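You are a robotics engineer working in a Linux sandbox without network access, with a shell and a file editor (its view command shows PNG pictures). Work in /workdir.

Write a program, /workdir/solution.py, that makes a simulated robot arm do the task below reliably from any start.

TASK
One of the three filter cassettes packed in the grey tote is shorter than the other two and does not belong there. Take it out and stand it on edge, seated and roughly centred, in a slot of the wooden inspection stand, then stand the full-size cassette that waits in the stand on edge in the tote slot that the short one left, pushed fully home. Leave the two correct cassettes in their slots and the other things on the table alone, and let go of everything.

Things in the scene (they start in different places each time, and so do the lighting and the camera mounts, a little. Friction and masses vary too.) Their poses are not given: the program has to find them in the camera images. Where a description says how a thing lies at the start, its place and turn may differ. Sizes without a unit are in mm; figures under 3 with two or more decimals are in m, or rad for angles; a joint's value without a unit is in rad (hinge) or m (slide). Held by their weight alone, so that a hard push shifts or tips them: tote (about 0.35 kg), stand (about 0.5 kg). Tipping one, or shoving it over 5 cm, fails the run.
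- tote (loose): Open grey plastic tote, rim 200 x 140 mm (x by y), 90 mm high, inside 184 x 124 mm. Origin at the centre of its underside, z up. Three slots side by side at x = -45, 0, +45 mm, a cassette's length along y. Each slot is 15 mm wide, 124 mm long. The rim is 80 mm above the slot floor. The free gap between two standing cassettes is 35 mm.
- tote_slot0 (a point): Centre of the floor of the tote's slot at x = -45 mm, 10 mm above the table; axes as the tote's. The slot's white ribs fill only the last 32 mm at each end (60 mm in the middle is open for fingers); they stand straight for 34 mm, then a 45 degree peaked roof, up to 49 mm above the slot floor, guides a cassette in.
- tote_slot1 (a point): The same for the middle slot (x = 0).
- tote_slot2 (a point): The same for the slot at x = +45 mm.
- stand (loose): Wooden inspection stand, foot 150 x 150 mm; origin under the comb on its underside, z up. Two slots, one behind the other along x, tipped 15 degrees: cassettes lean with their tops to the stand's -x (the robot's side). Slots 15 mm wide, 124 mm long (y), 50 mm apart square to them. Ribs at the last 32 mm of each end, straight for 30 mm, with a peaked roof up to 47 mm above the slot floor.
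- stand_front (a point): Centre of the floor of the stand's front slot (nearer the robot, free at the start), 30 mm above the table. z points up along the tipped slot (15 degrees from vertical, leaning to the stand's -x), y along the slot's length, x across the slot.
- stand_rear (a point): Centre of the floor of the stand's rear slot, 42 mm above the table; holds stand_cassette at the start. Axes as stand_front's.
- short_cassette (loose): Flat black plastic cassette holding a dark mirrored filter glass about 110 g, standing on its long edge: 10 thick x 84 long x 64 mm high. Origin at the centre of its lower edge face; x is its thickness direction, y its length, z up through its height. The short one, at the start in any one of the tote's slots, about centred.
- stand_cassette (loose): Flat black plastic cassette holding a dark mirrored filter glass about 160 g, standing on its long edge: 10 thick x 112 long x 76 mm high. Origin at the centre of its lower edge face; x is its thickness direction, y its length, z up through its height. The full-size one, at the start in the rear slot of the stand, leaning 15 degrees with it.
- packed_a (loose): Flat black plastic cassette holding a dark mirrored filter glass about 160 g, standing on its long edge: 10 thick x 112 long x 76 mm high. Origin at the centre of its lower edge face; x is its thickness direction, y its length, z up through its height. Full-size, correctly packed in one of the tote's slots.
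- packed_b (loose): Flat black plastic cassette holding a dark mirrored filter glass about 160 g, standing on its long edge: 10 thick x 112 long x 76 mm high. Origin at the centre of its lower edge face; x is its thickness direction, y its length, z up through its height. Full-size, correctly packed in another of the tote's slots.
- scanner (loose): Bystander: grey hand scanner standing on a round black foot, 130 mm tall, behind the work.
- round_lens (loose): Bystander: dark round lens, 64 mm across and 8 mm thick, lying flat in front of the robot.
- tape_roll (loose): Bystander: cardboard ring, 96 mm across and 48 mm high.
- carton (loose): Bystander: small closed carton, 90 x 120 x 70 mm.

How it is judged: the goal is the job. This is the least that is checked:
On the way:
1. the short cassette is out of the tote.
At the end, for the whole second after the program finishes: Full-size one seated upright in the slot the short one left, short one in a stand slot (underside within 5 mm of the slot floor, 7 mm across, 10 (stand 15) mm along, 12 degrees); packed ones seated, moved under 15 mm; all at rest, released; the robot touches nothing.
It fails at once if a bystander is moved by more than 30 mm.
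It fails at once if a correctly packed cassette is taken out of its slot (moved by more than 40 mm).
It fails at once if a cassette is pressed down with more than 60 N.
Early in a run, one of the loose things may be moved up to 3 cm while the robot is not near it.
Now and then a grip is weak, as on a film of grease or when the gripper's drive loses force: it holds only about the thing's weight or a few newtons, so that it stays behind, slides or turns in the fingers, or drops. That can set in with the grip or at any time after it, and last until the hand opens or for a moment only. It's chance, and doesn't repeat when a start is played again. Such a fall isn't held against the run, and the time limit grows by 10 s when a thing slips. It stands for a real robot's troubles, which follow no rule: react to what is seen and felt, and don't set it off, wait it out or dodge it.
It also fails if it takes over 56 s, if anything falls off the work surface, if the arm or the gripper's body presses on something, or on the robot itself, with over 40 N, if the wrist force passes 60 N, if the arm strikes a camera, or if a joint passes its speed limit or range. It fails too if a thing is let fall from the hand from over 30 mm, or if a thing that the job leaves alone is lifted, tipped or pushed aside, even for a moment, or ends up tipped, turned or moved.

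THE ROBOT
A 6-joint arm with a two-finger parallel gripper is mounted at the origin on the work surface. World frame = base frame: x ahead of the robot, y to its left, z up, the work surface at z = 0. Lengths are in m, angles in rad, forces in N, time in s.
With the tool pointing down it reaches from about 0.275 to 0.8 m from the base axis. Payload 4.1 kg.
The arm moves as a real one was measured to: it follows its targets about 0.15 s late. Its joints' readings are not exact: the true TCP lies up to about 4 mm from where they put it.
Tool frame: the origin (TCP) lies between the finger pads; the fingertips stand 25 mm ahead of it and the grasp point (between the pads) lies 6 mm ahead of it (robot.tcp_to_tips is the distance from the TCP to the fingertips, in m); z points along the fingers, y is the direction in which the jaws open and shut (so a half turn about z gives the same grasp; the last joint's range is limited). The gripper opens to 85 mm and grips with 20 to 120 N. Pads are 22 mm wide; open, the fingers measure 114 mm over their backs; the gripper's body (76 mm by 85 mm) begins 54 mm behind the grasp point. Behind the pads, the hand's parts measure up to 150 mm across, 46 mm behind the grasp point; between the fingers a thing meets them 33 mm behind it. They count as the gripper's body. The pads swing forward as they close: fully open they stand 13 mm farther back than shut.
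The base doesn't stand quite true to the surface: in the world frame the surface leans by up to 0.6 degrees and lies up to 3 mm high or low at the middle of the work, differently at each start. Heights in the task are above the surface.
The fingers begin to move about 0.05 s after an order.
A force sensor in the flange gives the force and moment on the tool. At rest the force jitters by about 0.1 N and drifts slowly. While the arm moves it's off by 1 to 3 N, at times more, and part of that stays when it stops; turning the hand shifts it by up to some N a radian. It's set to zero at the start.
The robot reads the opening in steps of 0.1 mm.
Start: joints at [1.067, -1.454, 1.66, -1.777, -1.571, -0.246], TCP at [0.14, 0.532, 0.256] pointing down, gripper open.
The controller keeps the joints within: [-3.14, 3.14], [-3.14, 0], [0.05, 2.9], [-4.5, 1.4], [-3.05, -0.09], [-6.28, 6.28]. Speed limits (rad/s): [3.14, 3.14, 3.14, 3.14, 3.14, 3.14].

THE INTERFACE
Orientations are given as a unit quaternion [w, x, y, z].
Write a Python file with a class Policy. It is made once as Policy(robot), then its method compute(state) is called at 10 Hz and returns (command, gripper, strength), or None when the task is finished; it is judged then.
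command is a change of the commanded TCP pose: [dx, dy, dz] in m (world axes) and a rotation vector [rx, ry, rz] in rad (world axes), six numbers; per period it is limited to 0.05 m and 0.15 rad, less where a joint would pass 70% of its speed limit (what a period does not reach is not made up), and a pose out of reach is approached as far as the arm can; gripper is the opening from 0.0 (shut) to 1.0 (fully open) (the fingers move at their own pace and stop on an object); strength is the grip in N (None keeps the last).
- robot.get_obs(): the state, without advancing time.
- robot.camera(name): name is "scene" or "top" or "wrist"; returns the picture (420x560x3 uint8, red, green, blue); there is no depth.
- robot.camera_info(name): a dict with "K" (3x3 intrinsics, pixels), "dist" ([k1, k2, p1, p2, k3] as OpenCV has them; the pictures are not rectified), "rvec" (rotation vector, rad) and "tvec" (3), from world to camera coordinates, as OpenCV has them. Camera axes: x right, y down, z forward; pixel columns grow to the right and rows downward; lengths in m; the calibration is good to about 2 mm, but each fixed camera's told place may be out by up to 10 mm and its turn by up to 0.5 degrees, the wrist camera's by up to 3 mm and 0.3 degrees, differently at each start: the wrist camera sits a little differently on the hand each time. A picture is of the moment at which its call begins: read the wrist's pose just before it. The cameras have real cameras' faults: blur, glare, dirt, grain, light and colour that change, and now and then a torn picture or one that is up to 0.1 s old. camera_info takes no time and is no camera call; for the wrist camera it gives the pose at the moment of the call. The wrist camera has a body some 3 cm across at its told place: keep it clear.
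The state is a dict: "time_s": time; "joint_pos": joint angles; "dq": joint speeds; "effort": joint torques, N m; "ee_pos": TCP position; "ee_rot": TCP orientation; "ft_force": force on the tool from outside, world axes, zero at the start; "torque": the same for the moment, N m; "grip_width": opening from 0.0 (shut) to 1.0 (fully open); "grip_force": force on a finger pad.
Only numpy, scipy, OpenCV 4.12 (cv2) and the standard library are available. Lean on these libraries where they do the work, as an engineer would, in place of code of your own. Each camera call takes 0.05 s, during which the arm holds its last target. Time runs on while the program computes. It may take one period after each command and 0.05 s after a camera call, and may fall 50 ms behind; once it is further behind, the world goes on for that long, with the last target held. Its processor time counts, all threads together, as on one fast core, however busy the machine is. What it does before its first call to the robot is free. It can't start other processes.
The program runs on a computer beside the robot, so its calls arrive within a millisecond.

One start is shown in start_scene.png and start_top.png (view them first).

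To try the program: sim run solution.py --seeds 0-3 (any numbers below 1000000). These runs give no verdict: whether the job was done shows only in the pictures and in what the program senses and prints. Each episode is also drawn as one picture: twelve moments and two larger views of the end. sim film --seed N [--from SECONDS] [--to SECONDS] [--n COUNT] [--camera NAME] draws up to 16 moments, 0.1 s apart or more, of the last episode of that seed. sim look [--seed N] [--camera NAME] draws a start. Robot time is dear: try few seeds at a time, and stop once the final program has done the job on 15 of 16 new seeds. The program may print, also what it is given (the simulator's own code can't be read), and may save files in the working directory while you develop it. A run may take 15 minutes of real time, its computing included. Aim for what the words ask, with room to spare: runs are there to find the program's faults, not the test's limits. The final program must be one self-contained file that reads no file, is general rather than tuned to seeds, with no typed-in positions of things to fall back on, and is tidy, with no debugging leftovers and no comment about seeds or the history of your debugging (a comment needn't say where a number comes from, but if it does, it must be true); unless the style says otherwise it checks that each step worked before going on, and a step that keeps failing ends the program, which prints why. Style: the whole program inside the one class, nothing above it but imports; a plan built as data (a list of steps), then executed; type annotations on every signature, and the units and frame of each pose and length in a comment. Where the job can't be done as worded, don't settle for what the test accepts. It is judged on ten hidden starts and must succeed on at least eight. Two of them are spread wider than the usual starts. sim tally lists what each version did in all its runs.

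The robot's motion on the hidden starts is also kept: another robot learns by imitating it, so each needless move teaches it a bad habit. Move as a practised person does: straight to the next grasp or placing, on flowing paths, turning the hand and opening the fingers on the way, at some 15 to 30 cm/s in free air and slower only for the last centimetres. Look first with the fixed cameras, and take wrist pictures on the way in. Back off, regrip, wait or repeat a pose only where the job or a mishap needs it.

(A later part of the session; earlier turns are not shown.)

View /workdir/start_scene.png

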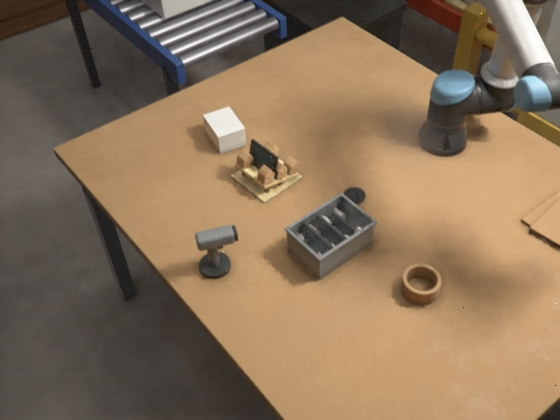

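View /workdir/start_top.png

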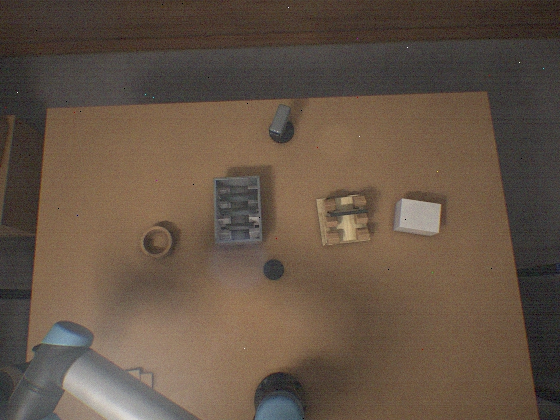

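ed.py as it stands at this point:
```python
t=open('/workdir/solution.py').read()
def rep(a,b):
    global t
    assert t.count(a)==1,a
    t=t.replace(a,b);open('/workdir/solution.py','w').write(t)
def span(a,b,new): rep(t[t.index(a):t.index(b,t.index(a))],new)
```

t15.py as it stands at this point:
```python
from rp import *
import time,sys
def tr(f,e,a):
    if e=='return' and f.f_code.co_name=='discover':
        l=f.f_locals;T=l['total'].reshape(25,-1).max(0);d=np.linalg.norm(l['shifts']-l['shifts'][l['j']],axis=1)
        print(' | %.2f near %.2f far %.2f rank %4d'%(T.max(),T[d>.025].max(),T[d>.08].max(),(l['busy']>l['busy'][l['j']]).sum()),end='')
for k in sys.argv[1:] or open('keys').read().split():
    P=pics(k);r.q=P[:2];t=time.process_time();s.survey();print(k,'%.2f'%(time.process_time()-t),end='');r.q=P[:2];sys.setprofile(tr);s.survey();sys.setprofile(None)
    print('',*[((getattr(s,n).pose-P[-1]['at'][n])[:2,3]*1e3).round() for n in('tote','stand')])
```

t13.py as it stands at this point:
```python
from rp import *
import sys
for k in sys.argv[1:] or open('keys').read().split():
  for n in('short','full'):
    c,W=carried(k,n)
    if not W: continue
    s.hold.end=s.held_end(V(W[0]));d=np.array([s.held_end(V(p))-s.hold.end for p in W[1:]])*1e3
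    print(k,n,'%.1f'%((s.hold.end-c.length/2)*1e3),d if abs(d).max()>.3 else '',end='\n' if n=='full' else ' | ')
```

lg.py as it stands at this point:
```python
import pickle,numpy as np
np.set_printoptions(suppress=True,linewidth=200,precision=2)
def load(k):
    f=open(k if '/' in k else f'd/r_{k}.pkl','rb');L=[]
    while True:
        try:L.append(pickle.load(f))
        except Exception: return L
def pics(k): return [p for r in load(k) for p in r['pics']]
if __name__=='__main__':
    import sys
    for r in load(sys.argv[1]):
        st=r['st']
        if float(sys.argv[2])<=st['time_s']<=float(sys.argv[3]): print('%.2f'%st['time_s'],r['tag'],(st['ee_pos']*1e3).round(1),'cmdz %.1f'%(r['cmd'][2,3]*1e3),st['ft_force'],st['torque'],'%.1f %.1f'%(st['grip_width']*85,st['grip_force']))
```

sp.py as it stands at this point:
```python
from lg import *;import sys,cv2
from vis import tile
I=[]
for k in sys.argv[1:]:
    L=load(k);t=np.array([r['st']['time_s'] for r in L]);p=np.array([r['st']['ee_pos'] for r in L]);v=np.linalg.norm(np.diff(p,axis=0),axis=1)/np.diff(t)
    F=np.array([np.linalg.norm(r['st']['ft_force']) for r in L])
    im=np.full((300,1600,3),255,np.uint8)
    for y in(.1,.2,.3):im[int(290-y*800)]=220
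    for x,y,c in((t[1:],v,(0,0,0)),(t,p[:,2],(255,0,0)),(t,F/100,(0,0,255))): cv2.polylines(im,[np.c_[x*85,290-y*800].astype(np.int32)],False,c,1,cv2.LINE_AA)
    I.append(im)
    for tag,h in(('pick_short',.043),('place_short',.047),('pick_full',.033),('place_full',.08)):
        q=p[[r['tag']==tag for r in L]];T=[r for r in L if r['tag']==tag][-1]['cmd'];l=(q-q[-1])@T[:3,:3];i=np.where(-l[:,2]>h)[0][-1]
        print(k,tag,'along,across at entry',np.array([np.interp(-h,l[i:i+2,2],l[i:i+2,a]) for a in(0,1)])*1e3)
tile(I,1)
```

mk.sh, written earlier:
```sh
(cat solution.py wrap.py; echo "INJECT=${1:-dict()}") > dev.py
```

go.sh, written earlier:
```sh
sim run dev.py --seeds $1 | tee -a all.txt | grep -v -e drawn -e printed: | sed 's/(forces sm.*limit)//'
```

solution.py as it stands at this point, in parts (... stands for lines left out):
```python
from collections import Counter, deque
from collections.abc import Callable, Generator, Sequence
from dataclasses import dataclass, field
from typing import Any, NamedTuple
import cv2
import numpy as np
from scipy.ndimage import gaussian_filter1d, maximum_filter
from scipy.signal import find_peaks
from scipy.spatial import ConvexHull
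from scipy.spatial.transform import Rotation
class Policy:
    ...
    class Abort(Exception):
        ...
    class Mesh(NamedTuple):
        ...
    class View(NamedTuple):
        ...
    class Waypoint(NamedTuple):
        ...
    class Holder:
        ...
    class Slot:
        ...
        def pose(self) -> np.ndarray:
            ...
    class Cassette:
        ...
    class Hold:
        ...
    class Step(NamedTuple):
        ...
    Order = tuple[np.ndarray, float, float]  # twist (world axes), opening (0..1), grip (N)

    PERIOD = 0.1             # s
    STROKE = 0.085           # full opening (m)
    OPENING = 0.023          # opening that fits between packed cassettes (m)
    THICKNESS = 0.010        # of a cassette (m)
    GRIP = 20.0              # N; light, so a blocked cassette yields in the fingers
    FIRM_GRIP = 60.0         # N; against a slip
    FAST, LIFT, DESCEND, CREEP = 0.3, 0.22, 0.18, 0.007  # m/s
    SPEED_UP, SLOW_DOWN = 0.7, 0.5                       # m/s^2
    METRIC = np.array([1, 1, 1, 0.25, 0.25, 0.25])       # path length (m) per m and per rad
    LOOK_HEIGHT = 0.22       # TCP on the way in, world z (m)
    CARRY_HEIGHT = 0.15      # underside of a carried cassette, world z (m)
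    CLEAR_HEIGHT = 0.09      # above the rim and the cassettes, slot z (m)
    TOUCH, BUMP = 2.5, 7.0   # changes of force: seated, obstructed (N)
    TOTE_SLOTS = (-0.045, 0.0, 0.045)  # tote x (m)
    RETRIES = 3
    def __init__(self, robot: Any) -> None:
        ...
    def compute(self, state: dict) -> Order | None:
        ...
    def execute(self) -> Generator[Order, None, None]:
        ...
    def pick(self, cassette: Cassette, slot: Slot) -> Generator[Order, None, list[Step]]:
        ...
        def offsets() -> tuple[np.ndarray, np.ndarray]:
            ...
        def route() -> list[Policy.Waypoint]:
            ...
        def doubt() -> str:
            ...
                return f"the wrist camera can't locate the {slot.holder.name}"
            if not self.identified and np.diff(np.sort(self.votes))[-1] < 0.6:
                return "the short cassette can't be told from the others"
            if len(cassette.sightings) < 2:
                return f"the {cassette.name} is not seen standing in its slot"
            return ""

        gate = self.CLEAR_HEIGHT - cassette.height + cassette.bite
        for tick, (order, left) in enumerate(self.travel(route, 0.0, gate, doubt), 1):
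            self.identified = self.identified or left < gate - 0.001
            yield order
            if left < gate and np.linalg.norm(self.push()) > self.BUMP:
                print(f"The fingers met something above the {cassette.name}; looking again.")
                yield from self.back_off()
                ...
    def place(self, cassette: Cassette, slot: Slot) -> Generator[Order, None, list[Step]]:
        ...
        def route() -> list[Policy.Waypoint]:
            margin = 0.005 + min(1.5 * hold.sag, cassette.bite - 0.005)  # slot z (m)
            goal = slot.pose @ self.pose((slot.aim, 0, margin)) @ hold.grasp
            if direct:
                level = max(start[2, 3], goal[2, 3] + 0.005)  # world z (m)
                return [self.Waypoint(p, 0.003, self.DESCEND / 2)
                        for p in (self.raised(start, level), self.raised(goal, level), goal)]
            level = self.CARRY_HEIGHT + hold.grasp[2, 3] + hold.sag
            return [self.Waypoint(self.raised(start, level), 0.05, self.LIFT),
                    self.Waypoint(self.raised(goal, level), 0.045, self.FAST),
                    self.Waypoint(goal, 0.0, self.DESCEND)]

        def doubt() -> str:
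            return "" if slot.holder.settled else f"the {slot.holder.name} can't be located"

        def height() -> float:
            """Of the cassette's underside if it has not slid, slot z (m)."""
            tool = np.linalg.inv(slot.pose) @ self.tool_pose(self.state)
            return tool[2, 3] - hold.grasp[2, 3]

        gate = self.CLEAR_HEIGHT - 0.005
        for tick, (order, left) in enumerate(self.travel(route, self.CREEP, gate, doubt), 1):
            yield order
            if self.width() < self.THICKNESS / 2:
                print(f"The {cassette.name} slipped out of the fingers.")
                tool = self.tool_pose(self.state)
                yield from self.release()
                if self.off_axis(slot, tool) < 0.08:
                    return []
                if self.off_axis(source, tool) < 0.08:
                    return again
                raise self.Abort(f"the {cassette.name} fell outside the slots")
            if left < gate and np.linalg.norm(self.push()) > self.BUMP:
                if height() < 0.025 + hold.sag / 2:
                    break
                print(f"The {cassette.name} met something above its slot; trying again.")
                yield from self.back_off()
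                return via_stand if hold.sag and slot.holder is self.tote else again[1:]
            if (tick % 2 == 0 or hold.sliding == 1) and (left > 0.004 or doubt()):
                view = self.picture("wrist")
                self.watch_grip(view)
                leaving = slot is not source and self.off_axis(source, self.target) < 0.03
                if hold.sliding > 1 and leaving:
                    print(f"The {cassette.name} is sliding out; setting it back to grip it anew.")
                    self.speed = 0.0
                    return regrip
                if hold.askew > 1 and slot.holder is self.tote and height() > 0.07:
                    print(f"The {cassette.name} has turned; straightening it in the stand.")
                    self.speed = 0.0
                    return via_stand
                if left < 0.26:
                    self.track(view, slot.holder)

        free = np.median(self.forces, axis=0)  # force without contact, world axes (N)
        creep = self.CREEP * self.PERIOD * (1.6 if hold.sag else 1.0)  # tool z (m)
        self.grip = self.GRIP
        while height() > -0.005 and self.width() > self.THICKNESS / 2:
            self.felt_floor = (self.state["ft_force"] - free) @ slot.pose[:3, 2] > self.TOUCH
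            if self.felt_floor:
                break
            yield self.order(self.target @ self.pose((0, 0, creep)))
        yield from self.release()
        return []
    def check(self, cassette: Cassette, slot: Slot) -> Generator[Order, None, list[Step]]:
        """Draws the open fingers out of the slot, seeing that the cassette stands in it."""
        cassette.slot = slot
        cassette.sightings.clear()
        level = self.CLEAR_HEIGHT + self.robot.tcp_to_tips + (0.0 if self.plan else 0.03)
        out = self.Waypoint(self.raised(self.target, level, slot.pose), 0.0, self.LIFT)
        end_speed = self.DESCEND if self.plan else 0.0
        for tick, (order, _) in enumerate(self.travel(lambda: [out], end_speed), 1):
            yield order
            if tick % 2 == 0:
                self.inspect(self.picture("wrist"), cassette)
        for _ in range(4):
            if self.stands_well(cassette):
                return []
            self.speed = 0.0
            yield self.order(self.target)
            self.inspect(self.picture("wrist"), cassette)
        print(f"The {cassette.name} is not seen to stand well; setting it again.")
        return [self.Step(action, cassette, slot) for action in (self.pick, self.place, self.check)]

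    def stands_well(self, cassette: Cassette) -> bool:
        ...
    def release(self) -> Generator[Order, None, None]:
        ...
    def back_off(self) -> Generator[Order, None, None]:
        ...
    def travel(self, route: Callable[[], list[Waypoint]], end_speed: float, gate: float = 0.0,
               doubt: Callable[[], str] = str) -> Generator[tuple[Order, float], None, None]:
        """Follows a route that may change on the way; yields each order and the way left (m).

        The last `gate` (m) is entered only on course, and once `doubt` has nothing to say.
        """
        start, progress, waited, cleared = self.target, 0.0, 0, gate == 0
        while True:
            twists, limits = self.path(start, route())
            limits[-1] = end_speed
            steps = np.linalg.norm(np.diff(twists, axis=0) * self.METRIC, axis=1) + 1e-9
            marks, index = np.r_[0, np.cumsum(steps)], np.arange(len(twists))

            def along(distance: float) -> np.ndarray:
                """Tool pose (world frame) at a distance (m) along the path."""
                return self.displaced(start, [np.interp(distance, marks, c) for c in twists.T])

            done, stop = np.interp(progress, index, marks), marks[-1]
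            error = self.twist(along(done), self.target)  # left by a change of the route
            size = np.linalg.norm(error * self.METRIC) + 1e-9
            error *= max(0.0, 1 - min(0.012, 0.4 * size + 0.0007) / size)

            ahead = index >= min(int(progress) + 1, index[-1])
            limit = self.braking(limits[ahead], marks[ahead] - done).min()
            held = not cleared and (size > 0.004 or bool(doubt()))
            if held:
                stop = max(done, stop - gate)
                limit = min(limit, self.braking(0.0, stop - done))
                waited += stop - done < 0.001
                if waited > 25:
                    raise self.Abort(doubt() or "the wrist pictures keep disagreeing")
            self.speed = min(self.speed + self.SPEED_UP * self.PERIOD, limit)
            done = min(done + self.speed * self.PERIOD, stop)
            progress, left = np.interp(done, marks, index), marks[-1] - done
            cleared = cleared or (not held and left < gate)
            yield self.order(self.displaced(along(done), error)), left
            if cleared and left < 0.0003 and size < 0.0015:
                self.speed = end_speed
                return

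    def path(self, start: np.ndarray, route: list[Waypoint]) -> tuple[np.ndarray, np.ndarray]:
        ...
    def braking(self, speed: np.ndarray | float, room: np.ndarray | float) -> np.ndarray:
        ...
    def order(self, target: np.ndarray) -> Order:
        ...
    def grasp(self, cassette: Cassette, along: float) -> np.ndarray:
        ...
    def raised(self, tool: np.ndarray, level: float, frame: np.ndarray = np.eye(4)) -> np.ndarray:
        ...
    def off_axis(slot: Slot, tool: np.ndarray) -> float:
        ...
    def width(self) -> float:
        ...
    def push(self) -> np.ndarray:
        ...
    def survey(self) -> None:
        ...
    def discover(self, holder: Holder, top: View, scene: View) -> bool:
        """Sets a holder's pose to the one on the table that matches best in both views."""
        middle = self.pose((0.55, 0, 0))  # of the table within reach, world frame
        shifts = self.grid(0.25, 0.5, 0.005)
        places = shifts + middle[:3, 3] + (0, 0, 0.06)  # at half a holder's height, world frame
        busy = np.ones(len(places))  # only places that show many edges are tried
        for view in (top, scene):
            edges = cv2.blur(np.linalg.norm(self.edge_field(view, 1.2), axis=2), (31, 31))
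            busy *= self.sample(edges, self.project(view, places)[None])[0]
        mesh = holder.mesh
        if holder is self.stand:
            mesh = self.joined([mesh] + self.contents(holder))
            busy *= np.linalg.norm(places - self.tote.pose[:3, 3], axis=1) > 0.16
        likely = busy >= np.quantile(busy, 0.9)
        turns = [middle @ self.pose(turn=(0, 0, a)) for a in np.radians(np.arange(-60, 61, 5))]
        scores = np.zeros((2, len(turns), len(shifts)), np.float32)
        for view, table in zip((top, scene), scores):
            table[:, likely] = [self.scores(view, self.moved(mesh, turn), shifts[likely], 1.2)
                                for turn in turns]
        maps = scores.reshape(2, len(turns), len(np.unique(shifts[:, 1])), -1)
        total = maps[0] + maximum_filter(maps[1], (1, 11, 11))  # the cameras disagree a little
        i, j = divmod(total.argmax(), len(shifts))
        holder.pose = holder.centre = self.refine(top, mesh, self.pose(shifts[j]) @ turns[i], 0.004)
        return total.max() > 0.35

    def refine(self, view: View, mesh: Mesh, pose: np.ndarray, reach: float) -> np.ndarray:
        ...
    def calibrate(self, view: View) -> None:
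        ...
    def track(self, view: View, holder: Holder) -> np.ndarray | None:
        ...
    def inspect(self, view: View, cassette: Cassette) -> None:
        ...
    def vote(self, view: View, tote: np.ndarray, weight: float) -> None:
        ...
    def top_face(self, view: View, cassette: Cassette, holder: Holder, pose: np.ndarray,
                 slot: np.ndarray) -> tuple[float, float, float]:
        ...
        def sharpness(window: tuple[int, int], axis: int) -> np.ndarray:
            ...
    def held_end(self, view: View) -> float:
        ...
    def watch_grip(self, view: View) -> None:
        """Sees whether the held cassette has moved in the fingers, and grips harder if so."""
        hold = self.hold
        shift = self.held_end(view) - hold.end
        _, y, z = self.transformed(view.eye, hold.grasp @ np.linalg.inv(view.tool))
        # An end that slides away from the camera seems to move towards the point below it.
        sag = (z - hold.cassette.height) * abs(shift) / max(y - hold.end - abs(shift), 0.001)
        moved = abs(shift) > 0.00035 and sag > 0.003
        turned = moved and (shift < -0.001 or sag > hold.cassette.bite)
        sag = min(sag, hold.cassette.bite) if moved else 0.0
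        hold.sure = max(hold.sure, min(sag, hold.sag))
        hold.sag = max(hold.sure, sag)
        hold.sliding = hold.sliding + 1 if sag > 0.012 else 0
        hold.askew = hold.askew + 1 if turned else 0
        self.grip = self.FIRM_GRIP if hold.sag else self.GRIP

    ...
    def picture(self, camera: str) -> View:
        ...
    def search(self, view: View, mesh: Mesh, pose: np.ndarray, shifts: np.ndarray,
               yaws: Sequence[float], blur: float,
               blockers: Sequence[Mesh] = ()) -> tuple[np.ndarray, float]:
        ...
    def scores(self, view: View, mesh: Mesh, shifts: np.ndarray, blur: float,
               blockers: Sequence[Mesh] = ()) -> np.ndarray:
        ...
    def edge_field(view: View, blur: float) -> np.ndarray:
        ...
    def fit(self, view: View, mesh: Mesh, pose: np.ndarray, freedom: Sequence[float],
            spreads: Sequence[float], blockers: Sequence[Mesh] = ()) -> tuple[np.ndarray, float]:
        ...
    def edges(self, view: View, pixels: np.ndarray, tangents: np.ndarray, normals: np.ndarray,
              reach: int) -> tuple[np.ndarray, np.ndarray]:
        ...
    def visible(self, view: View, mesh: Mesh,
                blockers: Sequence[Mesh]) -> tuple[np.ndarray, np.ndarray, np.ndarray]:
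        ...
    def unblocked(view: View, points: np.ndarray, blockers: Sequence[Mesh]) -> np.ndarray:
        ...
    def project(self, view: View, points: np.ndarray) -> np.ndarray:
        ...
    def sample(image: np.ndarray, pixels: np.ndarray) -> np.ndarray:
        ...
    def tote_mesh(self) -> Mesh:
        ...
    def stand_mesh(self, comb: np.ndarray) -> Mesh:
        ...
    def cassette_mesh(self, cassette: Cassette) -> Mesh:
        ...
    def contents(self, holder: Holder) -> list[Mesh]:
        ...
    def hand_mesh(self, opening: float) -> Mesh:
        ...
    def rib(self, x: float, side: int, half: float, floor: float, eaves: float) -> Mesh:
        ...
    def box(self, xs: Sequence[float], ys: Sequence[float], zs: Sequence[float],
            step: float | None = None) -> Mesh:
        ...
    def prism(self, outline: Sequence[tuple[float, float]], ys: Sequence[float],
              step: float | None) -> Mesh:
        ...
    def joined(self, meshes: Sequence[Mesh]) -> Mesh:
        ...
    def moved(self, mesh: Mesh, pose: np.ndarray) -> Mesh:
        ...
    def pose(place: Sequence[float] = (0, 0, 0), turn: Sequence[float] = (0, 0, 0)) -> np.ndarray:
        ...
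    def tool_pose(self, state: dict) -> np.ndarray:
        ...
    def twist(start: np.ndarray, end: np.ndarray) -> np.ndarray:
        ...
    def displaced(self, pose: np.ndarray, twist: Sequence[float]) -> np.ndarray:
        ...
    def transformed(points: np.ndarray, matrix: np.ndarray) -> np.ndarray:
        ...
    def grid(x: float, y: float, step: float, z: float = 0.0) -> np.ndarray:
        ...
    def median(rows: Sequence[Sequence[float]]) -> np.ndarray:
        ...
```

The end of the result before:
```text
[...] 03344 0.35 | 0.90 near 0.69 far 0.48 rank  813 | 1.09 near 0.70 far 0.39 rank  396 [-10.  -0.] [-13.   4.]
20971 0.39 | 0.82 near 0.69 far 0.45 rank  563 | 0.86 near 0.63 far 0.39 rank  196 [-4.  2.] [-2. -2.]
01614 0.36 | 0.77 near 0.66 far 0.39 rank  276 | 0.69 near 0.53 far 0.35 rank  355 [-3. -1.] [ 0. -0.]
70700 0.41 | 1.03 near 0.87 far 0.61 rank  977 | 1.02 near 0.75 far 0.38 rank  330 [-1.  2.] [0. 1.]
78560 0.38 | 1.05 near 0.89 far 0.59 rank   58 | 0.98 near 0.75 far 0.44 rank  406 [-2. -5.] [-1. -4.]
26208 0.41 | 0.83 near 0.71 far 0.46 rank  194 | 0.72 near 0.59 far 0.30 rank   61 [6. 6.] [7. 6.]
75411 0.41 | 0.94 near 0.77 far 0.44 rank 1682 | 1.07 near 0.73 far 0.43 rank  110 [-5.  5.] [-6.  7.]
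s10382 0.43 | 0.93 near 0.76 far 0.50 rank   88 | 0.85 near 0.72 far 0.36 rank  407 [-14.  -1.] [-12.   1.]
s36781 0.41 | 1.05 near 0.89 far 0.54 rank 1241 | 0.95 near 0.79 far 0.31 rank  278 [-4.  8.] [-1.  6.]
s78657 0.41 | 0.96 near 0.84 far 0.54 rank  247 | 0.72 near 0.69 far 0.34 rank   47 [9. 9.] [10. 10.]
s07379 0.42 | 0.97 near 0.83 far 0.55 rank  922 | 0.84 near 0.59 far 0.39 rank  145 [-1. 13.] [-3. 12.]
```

```bash
cd /workdir; python3 - <<'E'
from ed import *
rep("self.grid(0.25, 0.5, 0.005)","self.grid(0.25, 0.5, 0.006)")
rep("np.quantile(busy, 0.9)","np.quantile(busy, 0.7 if holder is self.tote else 0.88)")
rep("(1, 11, 11)","(1, 9, 9)")
rep("total.max() > 0.35","total.max() > 0.4")
E
OPENBLAS_NUM_THREADS=1 python3 t15.py; sh mk.sh; sh go.sh 20-25
```

```text
76710 0.61 | 0.84 near 0.63 far 0.41 rank 1453 | 0.89 near 0.63 far 0.45 rank  107 [6. 3.] [2. 2.]
66949 0.57 | 0.96 near 0.84 far 0.50 rank  438 | 0.95 near 0.75 far 0.51 rank  182 [-12.  15.] [-9. 11.]
92199 0.53 | 0.94 near 0.78 far 0.55 rank  202 | 0.88 near 0.67 far 0.31 rank   71 [5. 5.] [5. 5.]
72416 0.52 | 1.04 near 0.82 far 0.59 rank   66 | 0.99 near 0.61 far 0.33 rank   25 [-2. -4.] [-1. -6.]
03344 0.54 | 0.92 near 0.71 far 0.49 rank  572 | 1.02 near 0.69 far 0.44 rank  268 [-10.   0.] [-13.   3.]
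20971 0.63 | 0.83 near 0.68 far 0.44 rank  252 | 0.89 near 0.64 far 0.39 rank  147 [-4.  2.] [-2. -2.]
01614 0.66 | 0.71 near 0.61 far 0.39 rank  172 | 0.68 near 0.55 far 0.35 rank  281 [-3. -1.] [ 0. -0.]
70700 0.63 | 1.03 near 0.85 far 0.60 rank  685 | 1.02 near 0.74 far 0.37 rank  268 [-1.  2.] [0. 1.]
78560 0.59 | 1.02 near 0.88 far 0.59 rank   64 | 0.99 near 0.74 far 0.44 rank  302 [-2. -5.] [-1. -4.]
26208 0.58 | 0.83 near 0.70 far 0.44 rank  142 | 0.71 near 0.58 far 0.32 rank   38 [6. 6.] [7. 6.]
75411 0.65 | 0.94 near 0.77 far 0.45 rank 1168 | 1.10 near 0.74 far 0.49 rank   67 [-5.  5.] [-6.  7.]
s10382 0.68 | 0.92 near 0.77 far 0.52 rank   75 | 0.84 near 0.71 far 0.36 rank  280 [-14.  -1.] [-12.   1.]
s36781 0.65 | 1.05 near 0.86 far 0.54 rank  862 | 0.97 near 0.72 far 0.31 rank  213 [-4.  8.] [-1.  7.]
s78657 0.60 | 0.94 near 0.81 far 0.53 rank  153 | 0.73 near 0.68 far 0.40 rank   40 [10.  9.] [10. 10.]
s07379 0.65 | 0.94 near 0.80 far 0.55 rank  676 | 0.83 near 0.58 far 0.38 rank  119 [-1. 13.] [-3. 12.]
seed 20: ran (17.72 s, 0.67 s of it while the program computed)
  peaks : {'wrist_N': 17.02, 'joint_speed': 0.33}
    KEY s41514
    5.32 pick_short [-0.59  1.73 -0.28] [[-1, 5, 16], [-1, -3, 29], [0, -3, 46], [0, -3, 44]] F [-0.62  0.02  1.76] end 0.0 mount -0.1 0.54
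    9.72 release [-0.93 -0.01 -2.99] True [-6.96  0.51 12.53]
    10.27 check_short [[-3, -3, 41], [-4, 0, 48]] moved [0.95 5.6 ]
    11.67 pick_full  [[-3, -2, 62], [-3, -2, 63], [-3, -2, 45]] F [-2.33  0.04  3.27] end 0.0 
    15.47 release [ 0.03 -0.03  1.27] True [-2.24  1.9   9.08]
    16.42 check_full [[-1, -1, 43], [-1, -1, 63]] moved [-0.06  6.99]
    Done: the cassettes are swapped.
seed 21: ran (15.45 s, 0.6 s of it while the program computed)
  peaks : {'wrist_N': 9.96, 'joint_speed': 0.2}
    KEY s55740
    4.45 pick_short [-0.37  1.25 -0.57] [[0, 1, 28], [0, 1, 30], [0, 2, 48], [0, 2, 48]] F [-0.4   0.07  3.39] end 0.0 mount -0.3 0.59
    6.70 SAG 3.5 0 grip 26.0
    6.95 SAG 0.0 0 grip 64.3
    7.65 release [-1.14 -0.04  5.13] True [-4.04 -0.56  7.83]
    8.20 check_short [[-4, -2, 67], [-4, -2, 67]] moved [-11.92  -6.11]
    9.60 pick_full  [[-3, -3, 40], [-3, -3, 34], [-2, -3, 45]] F [-1.92  0.87  2.26] end 0.0 
    10.60 SAG 4.5 0 grip 23.6
    13.30 release [ 0.08 -0.03  5.  ] True [-2.14 -0.56  9.59]
    14.10 check_full [[1, 1, 42], [1, 0, 52], [1, 1, 22]] moved [-10.75  -8.21]
    Done: the cassettes are swapped.
seed 22: ran (17.15 s, 0.65 s of it while the program computed)
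  peaks : {'wrist_N': 11.14, 'joint_speed': 0.31}
    KEY s67214
    5.10 pick_short [-0.38  1.47 -0.44] [[0, -3, 24], [-1, -3, 31], [-1, -2, 60], [0, -2, 53]] F [-0.51 -0.04  1.9 ] end 0.0 mount 0.1 0.60
    9.20 release [-1.14  0.04 -1.74] True [-1.4  -0.2   3.76]
    9.75 check_short [[-5, -2, 56], [-5, 0, 61]] moved [6.94 0.7 ]
    11.15 pick_full  [[-3, 0, 41], [-3, 0, 47], [-3, -1, 43]] F [-2.67 -0.02  3.38] end 0.0 
    12.65 SAG 4.6 0 grip 23.4
    14.90 release [-0.06 -0.03  4.29] True [-0.86 -1.08  5.44]
    15.85 check_full [[0, -1, 43], [1, -1, 43], [1, -1, 31]] moved [ 7.38 -0.53]
    Done: the cassettes are swapped.
seed 23: ran (16.58 s, 0.73 s of it while the program computed)
  peaks : {'wrist_N': 18.56, 'joint_speed': 0.2}
    KEY s55686
    4.58 pick_short [-0.69 -0.79  1.48] [[2, -1, 19], [0, 1, 26], [-1, 1, 52], [0, 0, 71]] F [-0.51  0.39  1.78] end 0.0 mount -0.0 0.56
    8.78 release [-0.8   0.01 -1.39] True [-7.25  4.84 13.93]
    9.33 check_short [[-5, 0, 33], [-5, 0, 45]] moved [3.63 4.5 ]
    10.73 pick_full  [[-4, 1, 50], [-3, 3, 55], [-3, 3, 61]] F [-2.11  0.84  1.91] end 0.0 
    14.33 release [-0.13 -0.06  0.96] True [-1.09 -0.6   3.84]
    15.28 check_full [[-1, 0, 56], [0, 0, 37], [0, 0, 51]] moved [1.74 6.92]
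    Done: the cassettes are swapped.
seed 24: ran (17.11 s, 0.51 s of it while the program computed)
  peaks : {'wrist_N': 23.02, 'joint_speed': 0.32}
    KEY s59693
    4.76 pick_short [ 0.91 -0.43 -0.63] [[0, 0, 48], [0, 2, 48], [0, 1, 60]] F [-1.51  1.28  5.84] end 0.0 mount -2.6 0.58
    9.01 release [-0.74  0.04 -0.65] True [-10.39  -0.52  18.38]
    9.56 check_short [[-3, 1, 59], [-4, 2, 47]] moved [ 9.55 -9.09]
    10.96 pick_full  [[-3, -4, 63], [-3, -2, 55], [-3, -2, 52]] F [-1.44 -0.13  2.96] end 0.0 
    14.86 release [ 0.04 -0.01  0.48] True [-1.1   1.45  6.55]
    15.81 check_full [[0, 0, 57], [0, -2, 60], [0, 0, 60]] moved [  8.67 -12.39]
    Done: the cassettes are swapped.
seed 25: ran (16.45 s, 0.55 s of it while the program computed)
  peaks : {'wrist_N': 24.65, 'joint_speed': 0.25}
    KEY s46676
    4.20 pick_short [ 1.64 -0.74 -1.08] [[0, 1, 31], [0, 1, 27], [-1, 2, 54], [0, 2, 70]] F [-0.91 -0.62  4.6 ] end 0.0 mount -2.2 0.61
    7.20 SAG 4.5 0 grip 26.7
    8.65 release [-0.88 -0.39  1.47] True [-8.82  0.64 16.96]
    9.20 check_short [[-4, -1, 65], [-4, 0, 28]] moved [ 9.27 -4.49]
    10.60 pick_full  [[-3, 0, 33], [-3, 0, 34], [-3, 0, 31]] F [-2.25  0.7   2.55] end 0.0 
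    14.20 release [-0.1   0.01  1.93] True [-0.11  0.17  3.85]
    15.15 check_full [[0, 1, 40], [-1, 1, 29], [0, 1, 35]] moved [12.42 -0.35]
    Done: the cassettes are swapped.
6 run
```

```bash
cd /workdir; K="s41514 s55740 s67214 s55686 s59693 s46676"; echo $K >> keys; python3 t13.py $K; python3 - <<'E'
from lg import *
for k in 's55740 s67214 s46676'.split():
    L=load(k)
    for c in('short','full'): print(k,c,' '.join('%.0f'%r['st']['grip_force'] for r in L if r['tag']=='place_'+c))
E
python3 sp.py s41514 s55740 s59693 s46676
```

View /workdir/v.png

```text
s41514 short 0.7  | s41514 full 0.7 
s55740 short 0.3 [ 0.04  0.35 -0.27 -0.17 -0.11 -0.35  0.15 -0.2   0.69  0.55  0.54] | s55740 full 0.6 [0.02 0.29 0.32 0.38 0.39 0.46 0.3  0.37 0.34 0.37 0.21]
s67214 short -0.1  | s67214 full -0.1 [0.06 0.08 0.09 0.03 0.22 0.41 0.44 0.47 0.47 0.43]
s55686 short 1.2  | s55686 full -0.3 
s59693 short 0.2  | s59693 full -0.2 
s46676 short -0.3 [0.01 0.03 0.06 0.07 0.02 0.05 0.08 0.12 0.12 0.1  0.18 0.91] | s46676 full 0.2 
s55740 short 24 24 24 24 24 24 24 24 24 24 24 24 24 24 24 24 24 26 26 64 64 64 64 64 64 64 66
s55740 full 26 25 22 24 24 24 24 24 24 64 64 64 64 64 64 64 64 64 64 64 64 64 64 64 64 64 64 64 64 64 64 66
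s67214 short 24 23 23 23 23 23 23 23 23 23 23 23 23 23 23 23 23 23 23 23 23 23 23 23 23 23 23 23 23 23 23 23 23 23 23 24
s67214 full 26 25 25 25 25 25 25 25 25 24 24 23 23 64 64 64 64 64 64 64 64 64 64 64 64 64 64 64 64 64 64 64 65
s46676 short 23 22 22 22 22 22 22 22 22 22 22 22 22 22 22 22 22 22 22 22 22 22 9 27 27 64 64 64 64 64 64 64 64 64 64 64 64 64 67
s46676 full 25 24 24 24 24 24 24 24 24 24 24 24 24 24 24 24 24 24 24 24 24 24 24 24 24 24 24 24 24 24 25
s41514 pick_short along,across at entry [ 0.01 -0.19]
s41514 place_short along,across at entry [-0.28  0.08]
s41514 pick_full along,across at entry [-0.05 -0.53]
s41514 place_full along,across at entry [ 0.73 -0.02]
s55740 pick_short along,across at entry [-0.66  0.34]
s55740 place_short along,across at entry [0.34 0.32]
s55740 pick_full along,across at entry [ 0.17 -0.63]
s55740 place_full along,across at entry [-0.22 -0.  ]
s59693 pick_short along,across at entry [-0.65  0.22]
s59693 place_short along,across at entry [ 0.09 -0.15]
s59693 pick_full along,across at entry [-1.62 -0.57]
s59693 place_full along,across at entry [0.38 0.2 ]
s46676 pick_short along,across at entry [-0.71  0.18]
s46676 place_short along,across at entry [ 0.4  -0.05]
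s46676 pick_full along,across at entry [-0.17 -0.6 ]
s46676 place_full along,across at entry [-0.12  0.15]
```

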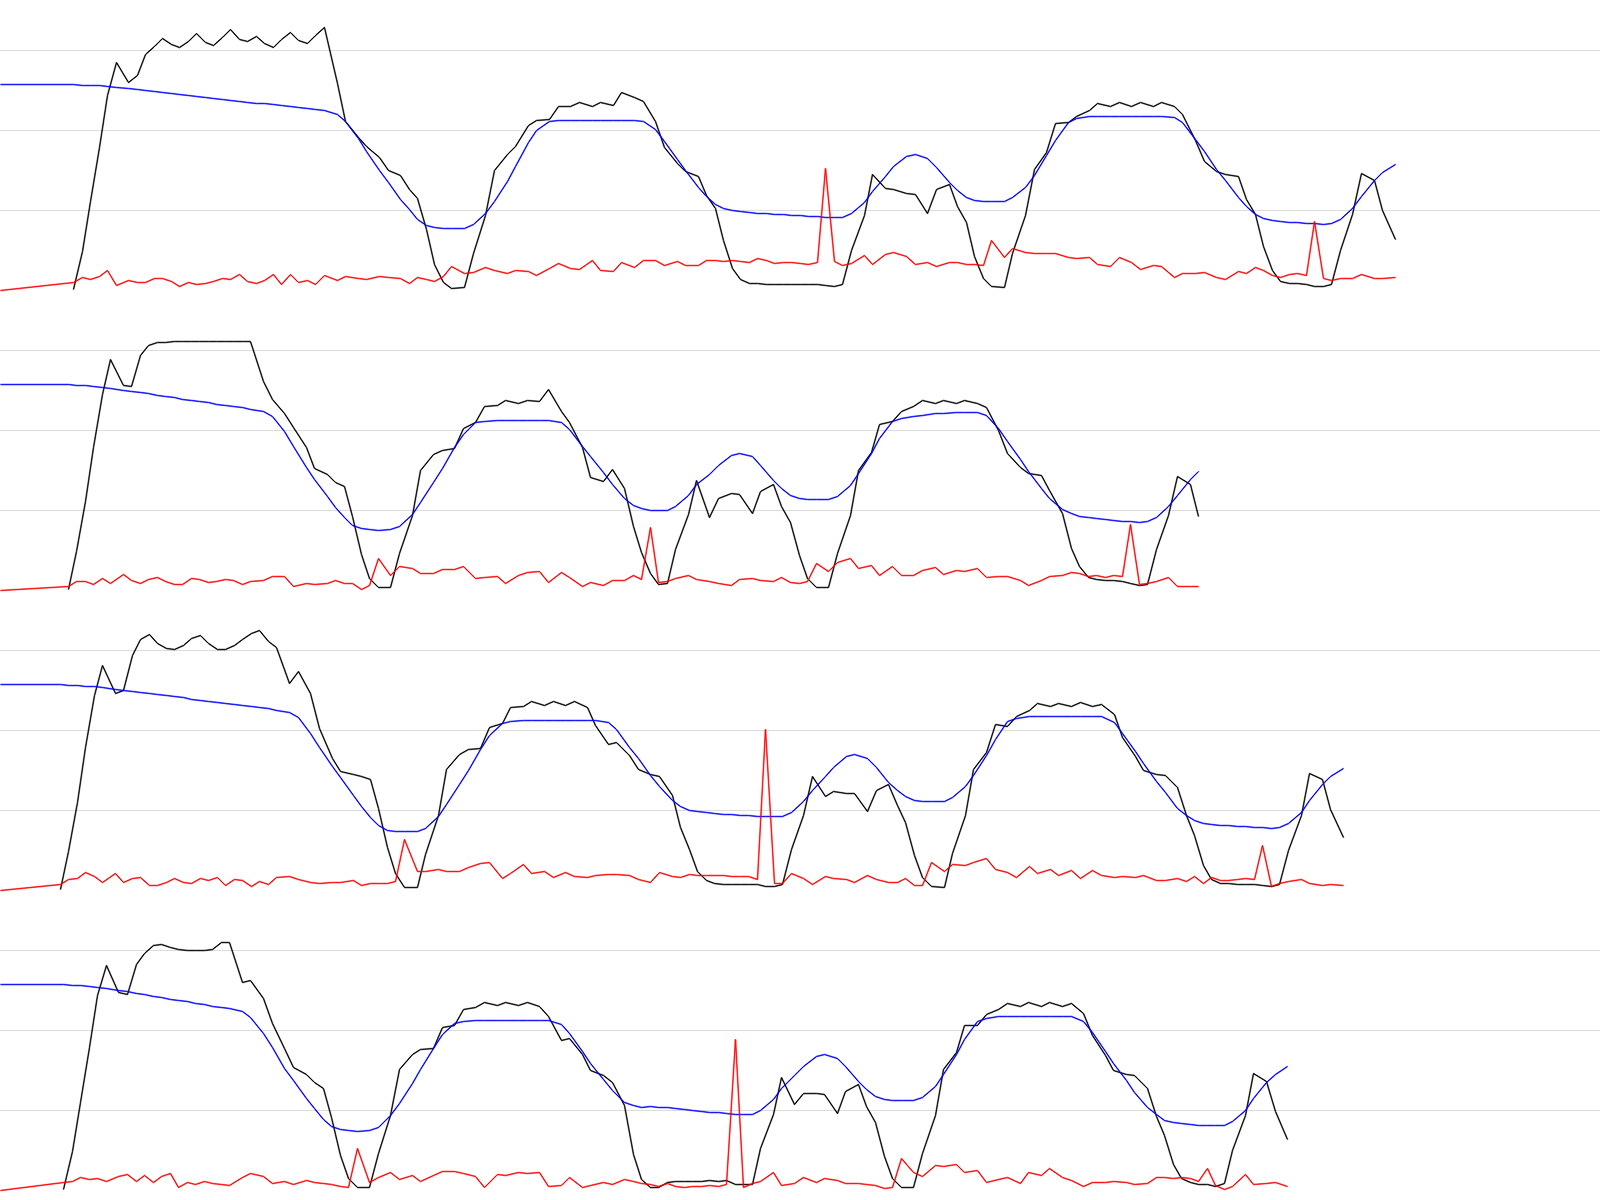

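```bash
cd /workdir; python3 - <<'E'
from ed import *
rep("        self.grip = self.FIRM_GRIP if hold.sag else self.GRIP\n","        if hold.sure and sag > 0.008:\n            self.grip = self.FIRM_GRIP\n")
rep("and grips harder if so.","and grips harder if far.")
rep("# N; against a slip","# N; against a slip that goes on")
rep("abs(shift) > 0.00035 and sag > 0.003","abs(shift) > 0.0003 and sag > 0.0026")
rep('''        creep = self.CREEP * self.PERIOD * (1.6 if hold.sag else 1.0)  # tool z (m)
        self.grip = self.GRIP
''','')
rep("self.pose((0, 0, creep))","self.pose((0, 0, self.CREEP * self.PERIOD))")
rep("left < 0.0003 and size","left < 0.0003 + end_speed * self.PERIOD and size")
rep('''               doubt: Callable[[], str] = str) -> Generator[tuple[Order, float], None, None]:''','''               doubt: Callable[[], str] | None = None
               ) -> Generator[tuple[Order, float], None, None]:''')
rep("0.0, 0, gate == 0","0.0, 0, doubt is None")
rep("gate = self.CLEAR_HEIGHT - cassette.height + cassette.bite","gate = self.CLEAR_HEIGHT - cassette.height + cassette.bite  # above the grasp, slot z (m)")
rep("gate = self.CLEAR_HEIGHT - 0.005","gate = self.CLEAR_HEIGHT - 0.005  # above the route's end, slot z (m)")
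rep('''        level = self.CLEAR_HEIGHT + self.robot.tcp_to_tips + (0.0 if self.plan else 0.03)
''','''        spare = 0.0 if self.plan else 0.03  # the last step ends well clear, slot z (m)
        level = self.CLEAR_HEIGHT + self.robot.tcp_to_tips + spare
''')
rep("hold.grasp[2, 3] + hold.sag\n","hold.grasp[2, 3] + hold.sag  # world z (m)\n")
rep("shift = self.held_end(view) - hold.end\n","shift = self.held_end(view) - hold.end  # cassette frame (m), as are y and z\n")
E
md5sum solution.py; sh mk.sh; sh go.sh 200-203; sh go.sh 204-207
```

```text
4e433bdacc67134a59ab4804cc411ec0  solution.py
seed 200: ran (16.23 s, 0.58 s of it while the program computed)
  peaks : {'wrist_N': 12.46, 'joint_speed': 0.21}
    KEY s36641
    4.03 pick_short [-0.85  2.16 -0.7 ] [[-1, -1, 36], [1, 0, 33], [0, 0, 57], [0, 0, 53]] F [-0.79 -0.28  1.17] end 0.0 mount -1.0 0.53
    8.38 release [-0.83 -0.03 -1.48] True [-4.55  2.38  9.84]
    8.83 check_short [[-4, 0, 55]] moved [5.72 7.7 ]
    10.18 pick_full  [[-4, 0, 55], [-3, 0, 60], [-3, 0, 54]] F [-4.52  0.71  4.99] end 0.0 
    13.98 release [0.07 0.03 1.23] True [-1.02 -0.91  6.41]
    14.93 check_full [[-1, 1, 53], [-1, 0, 49], [-1, 0, 48]] moved [6.24 7.25]
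    Done: the cassettes are swapped.
seed 201: ran (18.3 s, 0.65 s of it while the program computed)
  peaks : {'wrist_N': 15.35, 'joint_speed': 0.25}
    KEY s18439
    4.00 pick_short [ 1.66 -0.96 -1.28] [[-1, -1, 32], [-1, -1, 35], [-2, 1, 47], [0, 0, 67]] F [-0.8  -0.18  2.94] end 0.0 mount -0.9 0.54
    4.25 SAG 4.8 0 grip 3.2
    The short cassette slipped out of the fingers.
    4.50 release [ 18.4  331.41  11.18] False [ 0.02  0.6  -0.13]
    5.90 pick_short [ 1.66 -0.96 -1.28] [[0, -2, 28], [0, -2, 26]] F [-2.34 -0.76  6.55] end 0.0 mount -0.9 0.54
    9.95 release [-0.96  0.04  0.52] True [-5.79  2.29 11.02]
    10.40 check_short [[-5, 0, 39]] moved [ 4.69 -8.65]
    11.75 pick_full  [[-3, 0, 40], [-3, 0, 31], [-4, 0, 36]] F [-2.89  1.23  4.62] end 0.0 
    16.05 release [ 0.03  0.05 -2.21] True [-2.48 -0.03  7.47]
    17.00 check_full [[0, 1, 41], [0, 0, 41], [0, 1, 14]] moved [ 3.98 -6.4 ]
    Done: the cassettes are swapped.
seed 202: ran (16.5 s, 0.65 s of it while the program computed)
  peaks : {'wrist_N': 11.28, 'joint_speed': 0.25}
    KEY s35400
    4.40 pick_short [-0.66  1.19 -0.61] [[0, 0, 44], [0, 0, 37], [0, 1, 61], [0, 0, 47]] F [-1.01  0.07  5.7 ] end 0.0 mount -1.6 0.58
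    8.65 release [-0.87 -0.17 -0.73] True [-4.21  1.2   9.43]
    9.10 check_short [[-4, -2, 48]] moved [-2.31 -1.78]
    10.45 pick_full  [[-3, -1, 62], [-2, -2, 57], [-2, -1, 59]] F [-2.39  0.28  3.44] end 0.0 
    14.25 release [ 0.23 -0.05  1.41] True [-1.82 -1.01  9.07]
    15.20 check_full [[0, 1, 51], [1, 1, 53], [0, 1, 46]] moved [-3.43 -1.13]
    Done: the cassettes are swapped.
seed 203: ran (16.6 s, 0.55 s of it while the program computed)
  peaks : {'wrist_N': 13.89, 'joint_speed': 0.22}
    KEY s44671
    4.40 pick_short [-0.61 -0.77  1.57] [[1, 1, 26], [2, 0, 43], [0, 2, 73], [0, 2, 78]] F [-1.37  0.02  3.81] end 0.0 mount 0.3 0.61
    8.85 release [-0.88 -0.02 -1.33] True [-6.01  3.69 10.65]
    9.30 check_short [[-4, 0, 40]] moved [  3.3  -17.55]
    10.65 pick_full  [[-3, 1, 55], [-3, 2, 49], [-3, 2, 58]] F [-4.13  1.33  4.07] end 0.0 
    14.35 release [-0.1  -0.03  0.98] True [-0.87 -0.46  3.5 ]
    15.30 check_full [[0, 0, 43], [0, -2, 59], [-1, 1, 60]] moved [  3.6  -15.92]
    Done: the cassettes are swapped.
4 run
seed 204: ran (16.49 s, 0.59 s of it while the program computed)
  peaks : {'wrist_N': 7.39, 'joint_speed': 0.2}
    KEY s83156
    4.14 pick_short [ 1.4  -0.66 -0.73] [[0, -2, 25], [0, -1, 29], [0, -1, 44], [-1, 0, 29]] F [-1.71 -0.22  4.64] end 0.0 mount -1.1 0.55
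    8.49 release [-1.06  0.05 -0.99] True [-2.61  1.7   5.61]
    8.94 check_short [[-4, 0, 73]] moved [-6.57  4.96]
    10.29 pick_full  [[-3, 1, 39], [-4, 1, 35], [-4, 0, 67]] F [-3.31  1.45  4.82] end 0.0 
    14.24 release [-0.03 -0.01  1.09] True [-0.97 -0.87  4.62]
    15.19 check_full [[0, 1, 37], [0, 0, 47], [0, -2, 17]] moved [-5.96  5.54]
    Done: the cassettes are swapped.
seed 205: ran (16.32 s, 0.57 s of it while the program computed)
  peaks : {'wrist_N': 9.94, 'joint_speed': 0.21}
    KEY s70175
    4.22 pick_short [-0.91 -0.71  1.54] [[-2, 0, 27], [-1, 1, 35], [-1, 2, 68], [0, 0, 67]] F [-0.58 -0.08  2.16] end 0.0 mount -1.9 0.53
    8.57 release [-1.1   0.03 -1.73] True [-2.32  2.31  6.02]
    9.03 check_short [[-4, 1, 60]] moved [-0.09 -1.98]
    10.38 pick_full  [[-3, -1, 51], [-3, -1, 48], [-3, -2, 55]] F [-3.56  1.85  5.3 ] end 0.0 
    14.07 release [0.2  0.03 2.33] True [-2.08 -0.71  8.93]
    15.03 check_full [[0, 1, 63], [0, -2, 60], [0, 0, 58]] moved [ 0.28 -1.96]
    Done: the cassettes are swapped.
seed 206: ran (29.78 s, 0.58 s of it while the program computed)
  peaks : {'wrist_N': 19.12, 'joint_speed': 0.24}
    KEY s77136
    4.43 pick_short [-0.85  1.06 -0.56] [[0, 2, 19], [0, 1, 16]] F [-0.98 -0.65  3.53] end 0.0 mount -0.4 0.59
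    8.73 release [-1.06  0.06  0.02] True [-2.36  1.37  4.61]
    9.18 check_short [[-4, -5, 36]] moved [ 8.6 -1.3]
    10.53 pick_full  [[-4, -1, 13], [-4, -2, 20], [-3, -8, 31]] F [-3.69  0.75  3.92] end 0.0 
    11.03 SAG 31.2 0 grip 7.8
    The full-size cassette slipped out of the fingers.
    11.18 release [  46.11 -354.26   91.56] False [-0.07 -0.07 -0.03]
    12.98 pick_full  [[-6, -13, 18], [-6, -31, 18], [-6, -26, 21]] F [-4.66  1.49  5.99] end 0.0 
    13.23 SAG 4.8 0 grip 24.2
    13.48 SAG 0.0 0 grip 24.2
    13.73 SAG 13.7 1 grip 24.2
    The full-size cassette is sliding out; setting it back to grip it anew.
    19.63 release [-0.97 -0.03  0.27] True [-11.83   2.03  16.13]
    20.83 pick_full  [[-7, -4, 36], [-7, -1, 30]] F [-1.59  0.98  0.96] end 0.0 
    21.08 SAG 14.7 0 grip 23.9
    21.23 SAG 29.2 1 grip 23.9
    The full-size cassette is sliding out; setting it back to grip it anew.
    21.48 SAG 14.7 0 grip 63.2
    26.23 release [-1.07 -0.03 -0.28] True [-6.94  0.99  9.99]
    27.43 pick_full  [[-5, -21, 16], [-4, -16, 21]] F [-0.82  0.54  0.61] end 0.0 
    27.68 SAG 19.8 0 grip 23.3
    27.83 SAG 3.3 0 grip 23.3
    27.98 SAG 27.8 0 grip 23.3
    28.13 SAG 5.2 0 grip 63.2
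    28.28 SAG 28.0 1 grip 63.2
    28.43 SAG 16.1 2 grip 63.2
    The full-size cassette is sliding out; setting it back to grip it anew.
    Stopped: 'place' of the full-size cassette at the tote keeps failing.
seed 207: ran (15.79 s, 0.54 s of it while the program computed)
  peaks : {'wrist_N': 11.52, 'joint_speed': 0.25}
    KEY s60001
    3.89 pick_short [-0.36  1.5  -0.93] [[2, -3, 31], [-2, -3, 27], [0, -2, 37], [0, -3, 68]] F [-0.44 -0.06  2.79] end 0.0 mount -2.1 0.58
    8.04 release [-0.96 -0.   -0.9 ] True [-3.54  2.32  8.82]
    8.49 check_short [[-4, 1, 33]] moved [ 7.8  -0.09]
    9.84 pick_full  [[-3, 1, 41], [-2, 1, 36], [-2, 0, 44]] F [-3.71  1.75  5.95] end 0.0 
    13.54 release [ 0.17 -0.03  1.3 ] True [-1.44 -1.    8.34]
    14.49 check_full [[0, 1, 42], [1, 1, 36], [0, 1, 38]] moved [8.33 1.79]
    Done: the cassettes are swapped.
4 run
```

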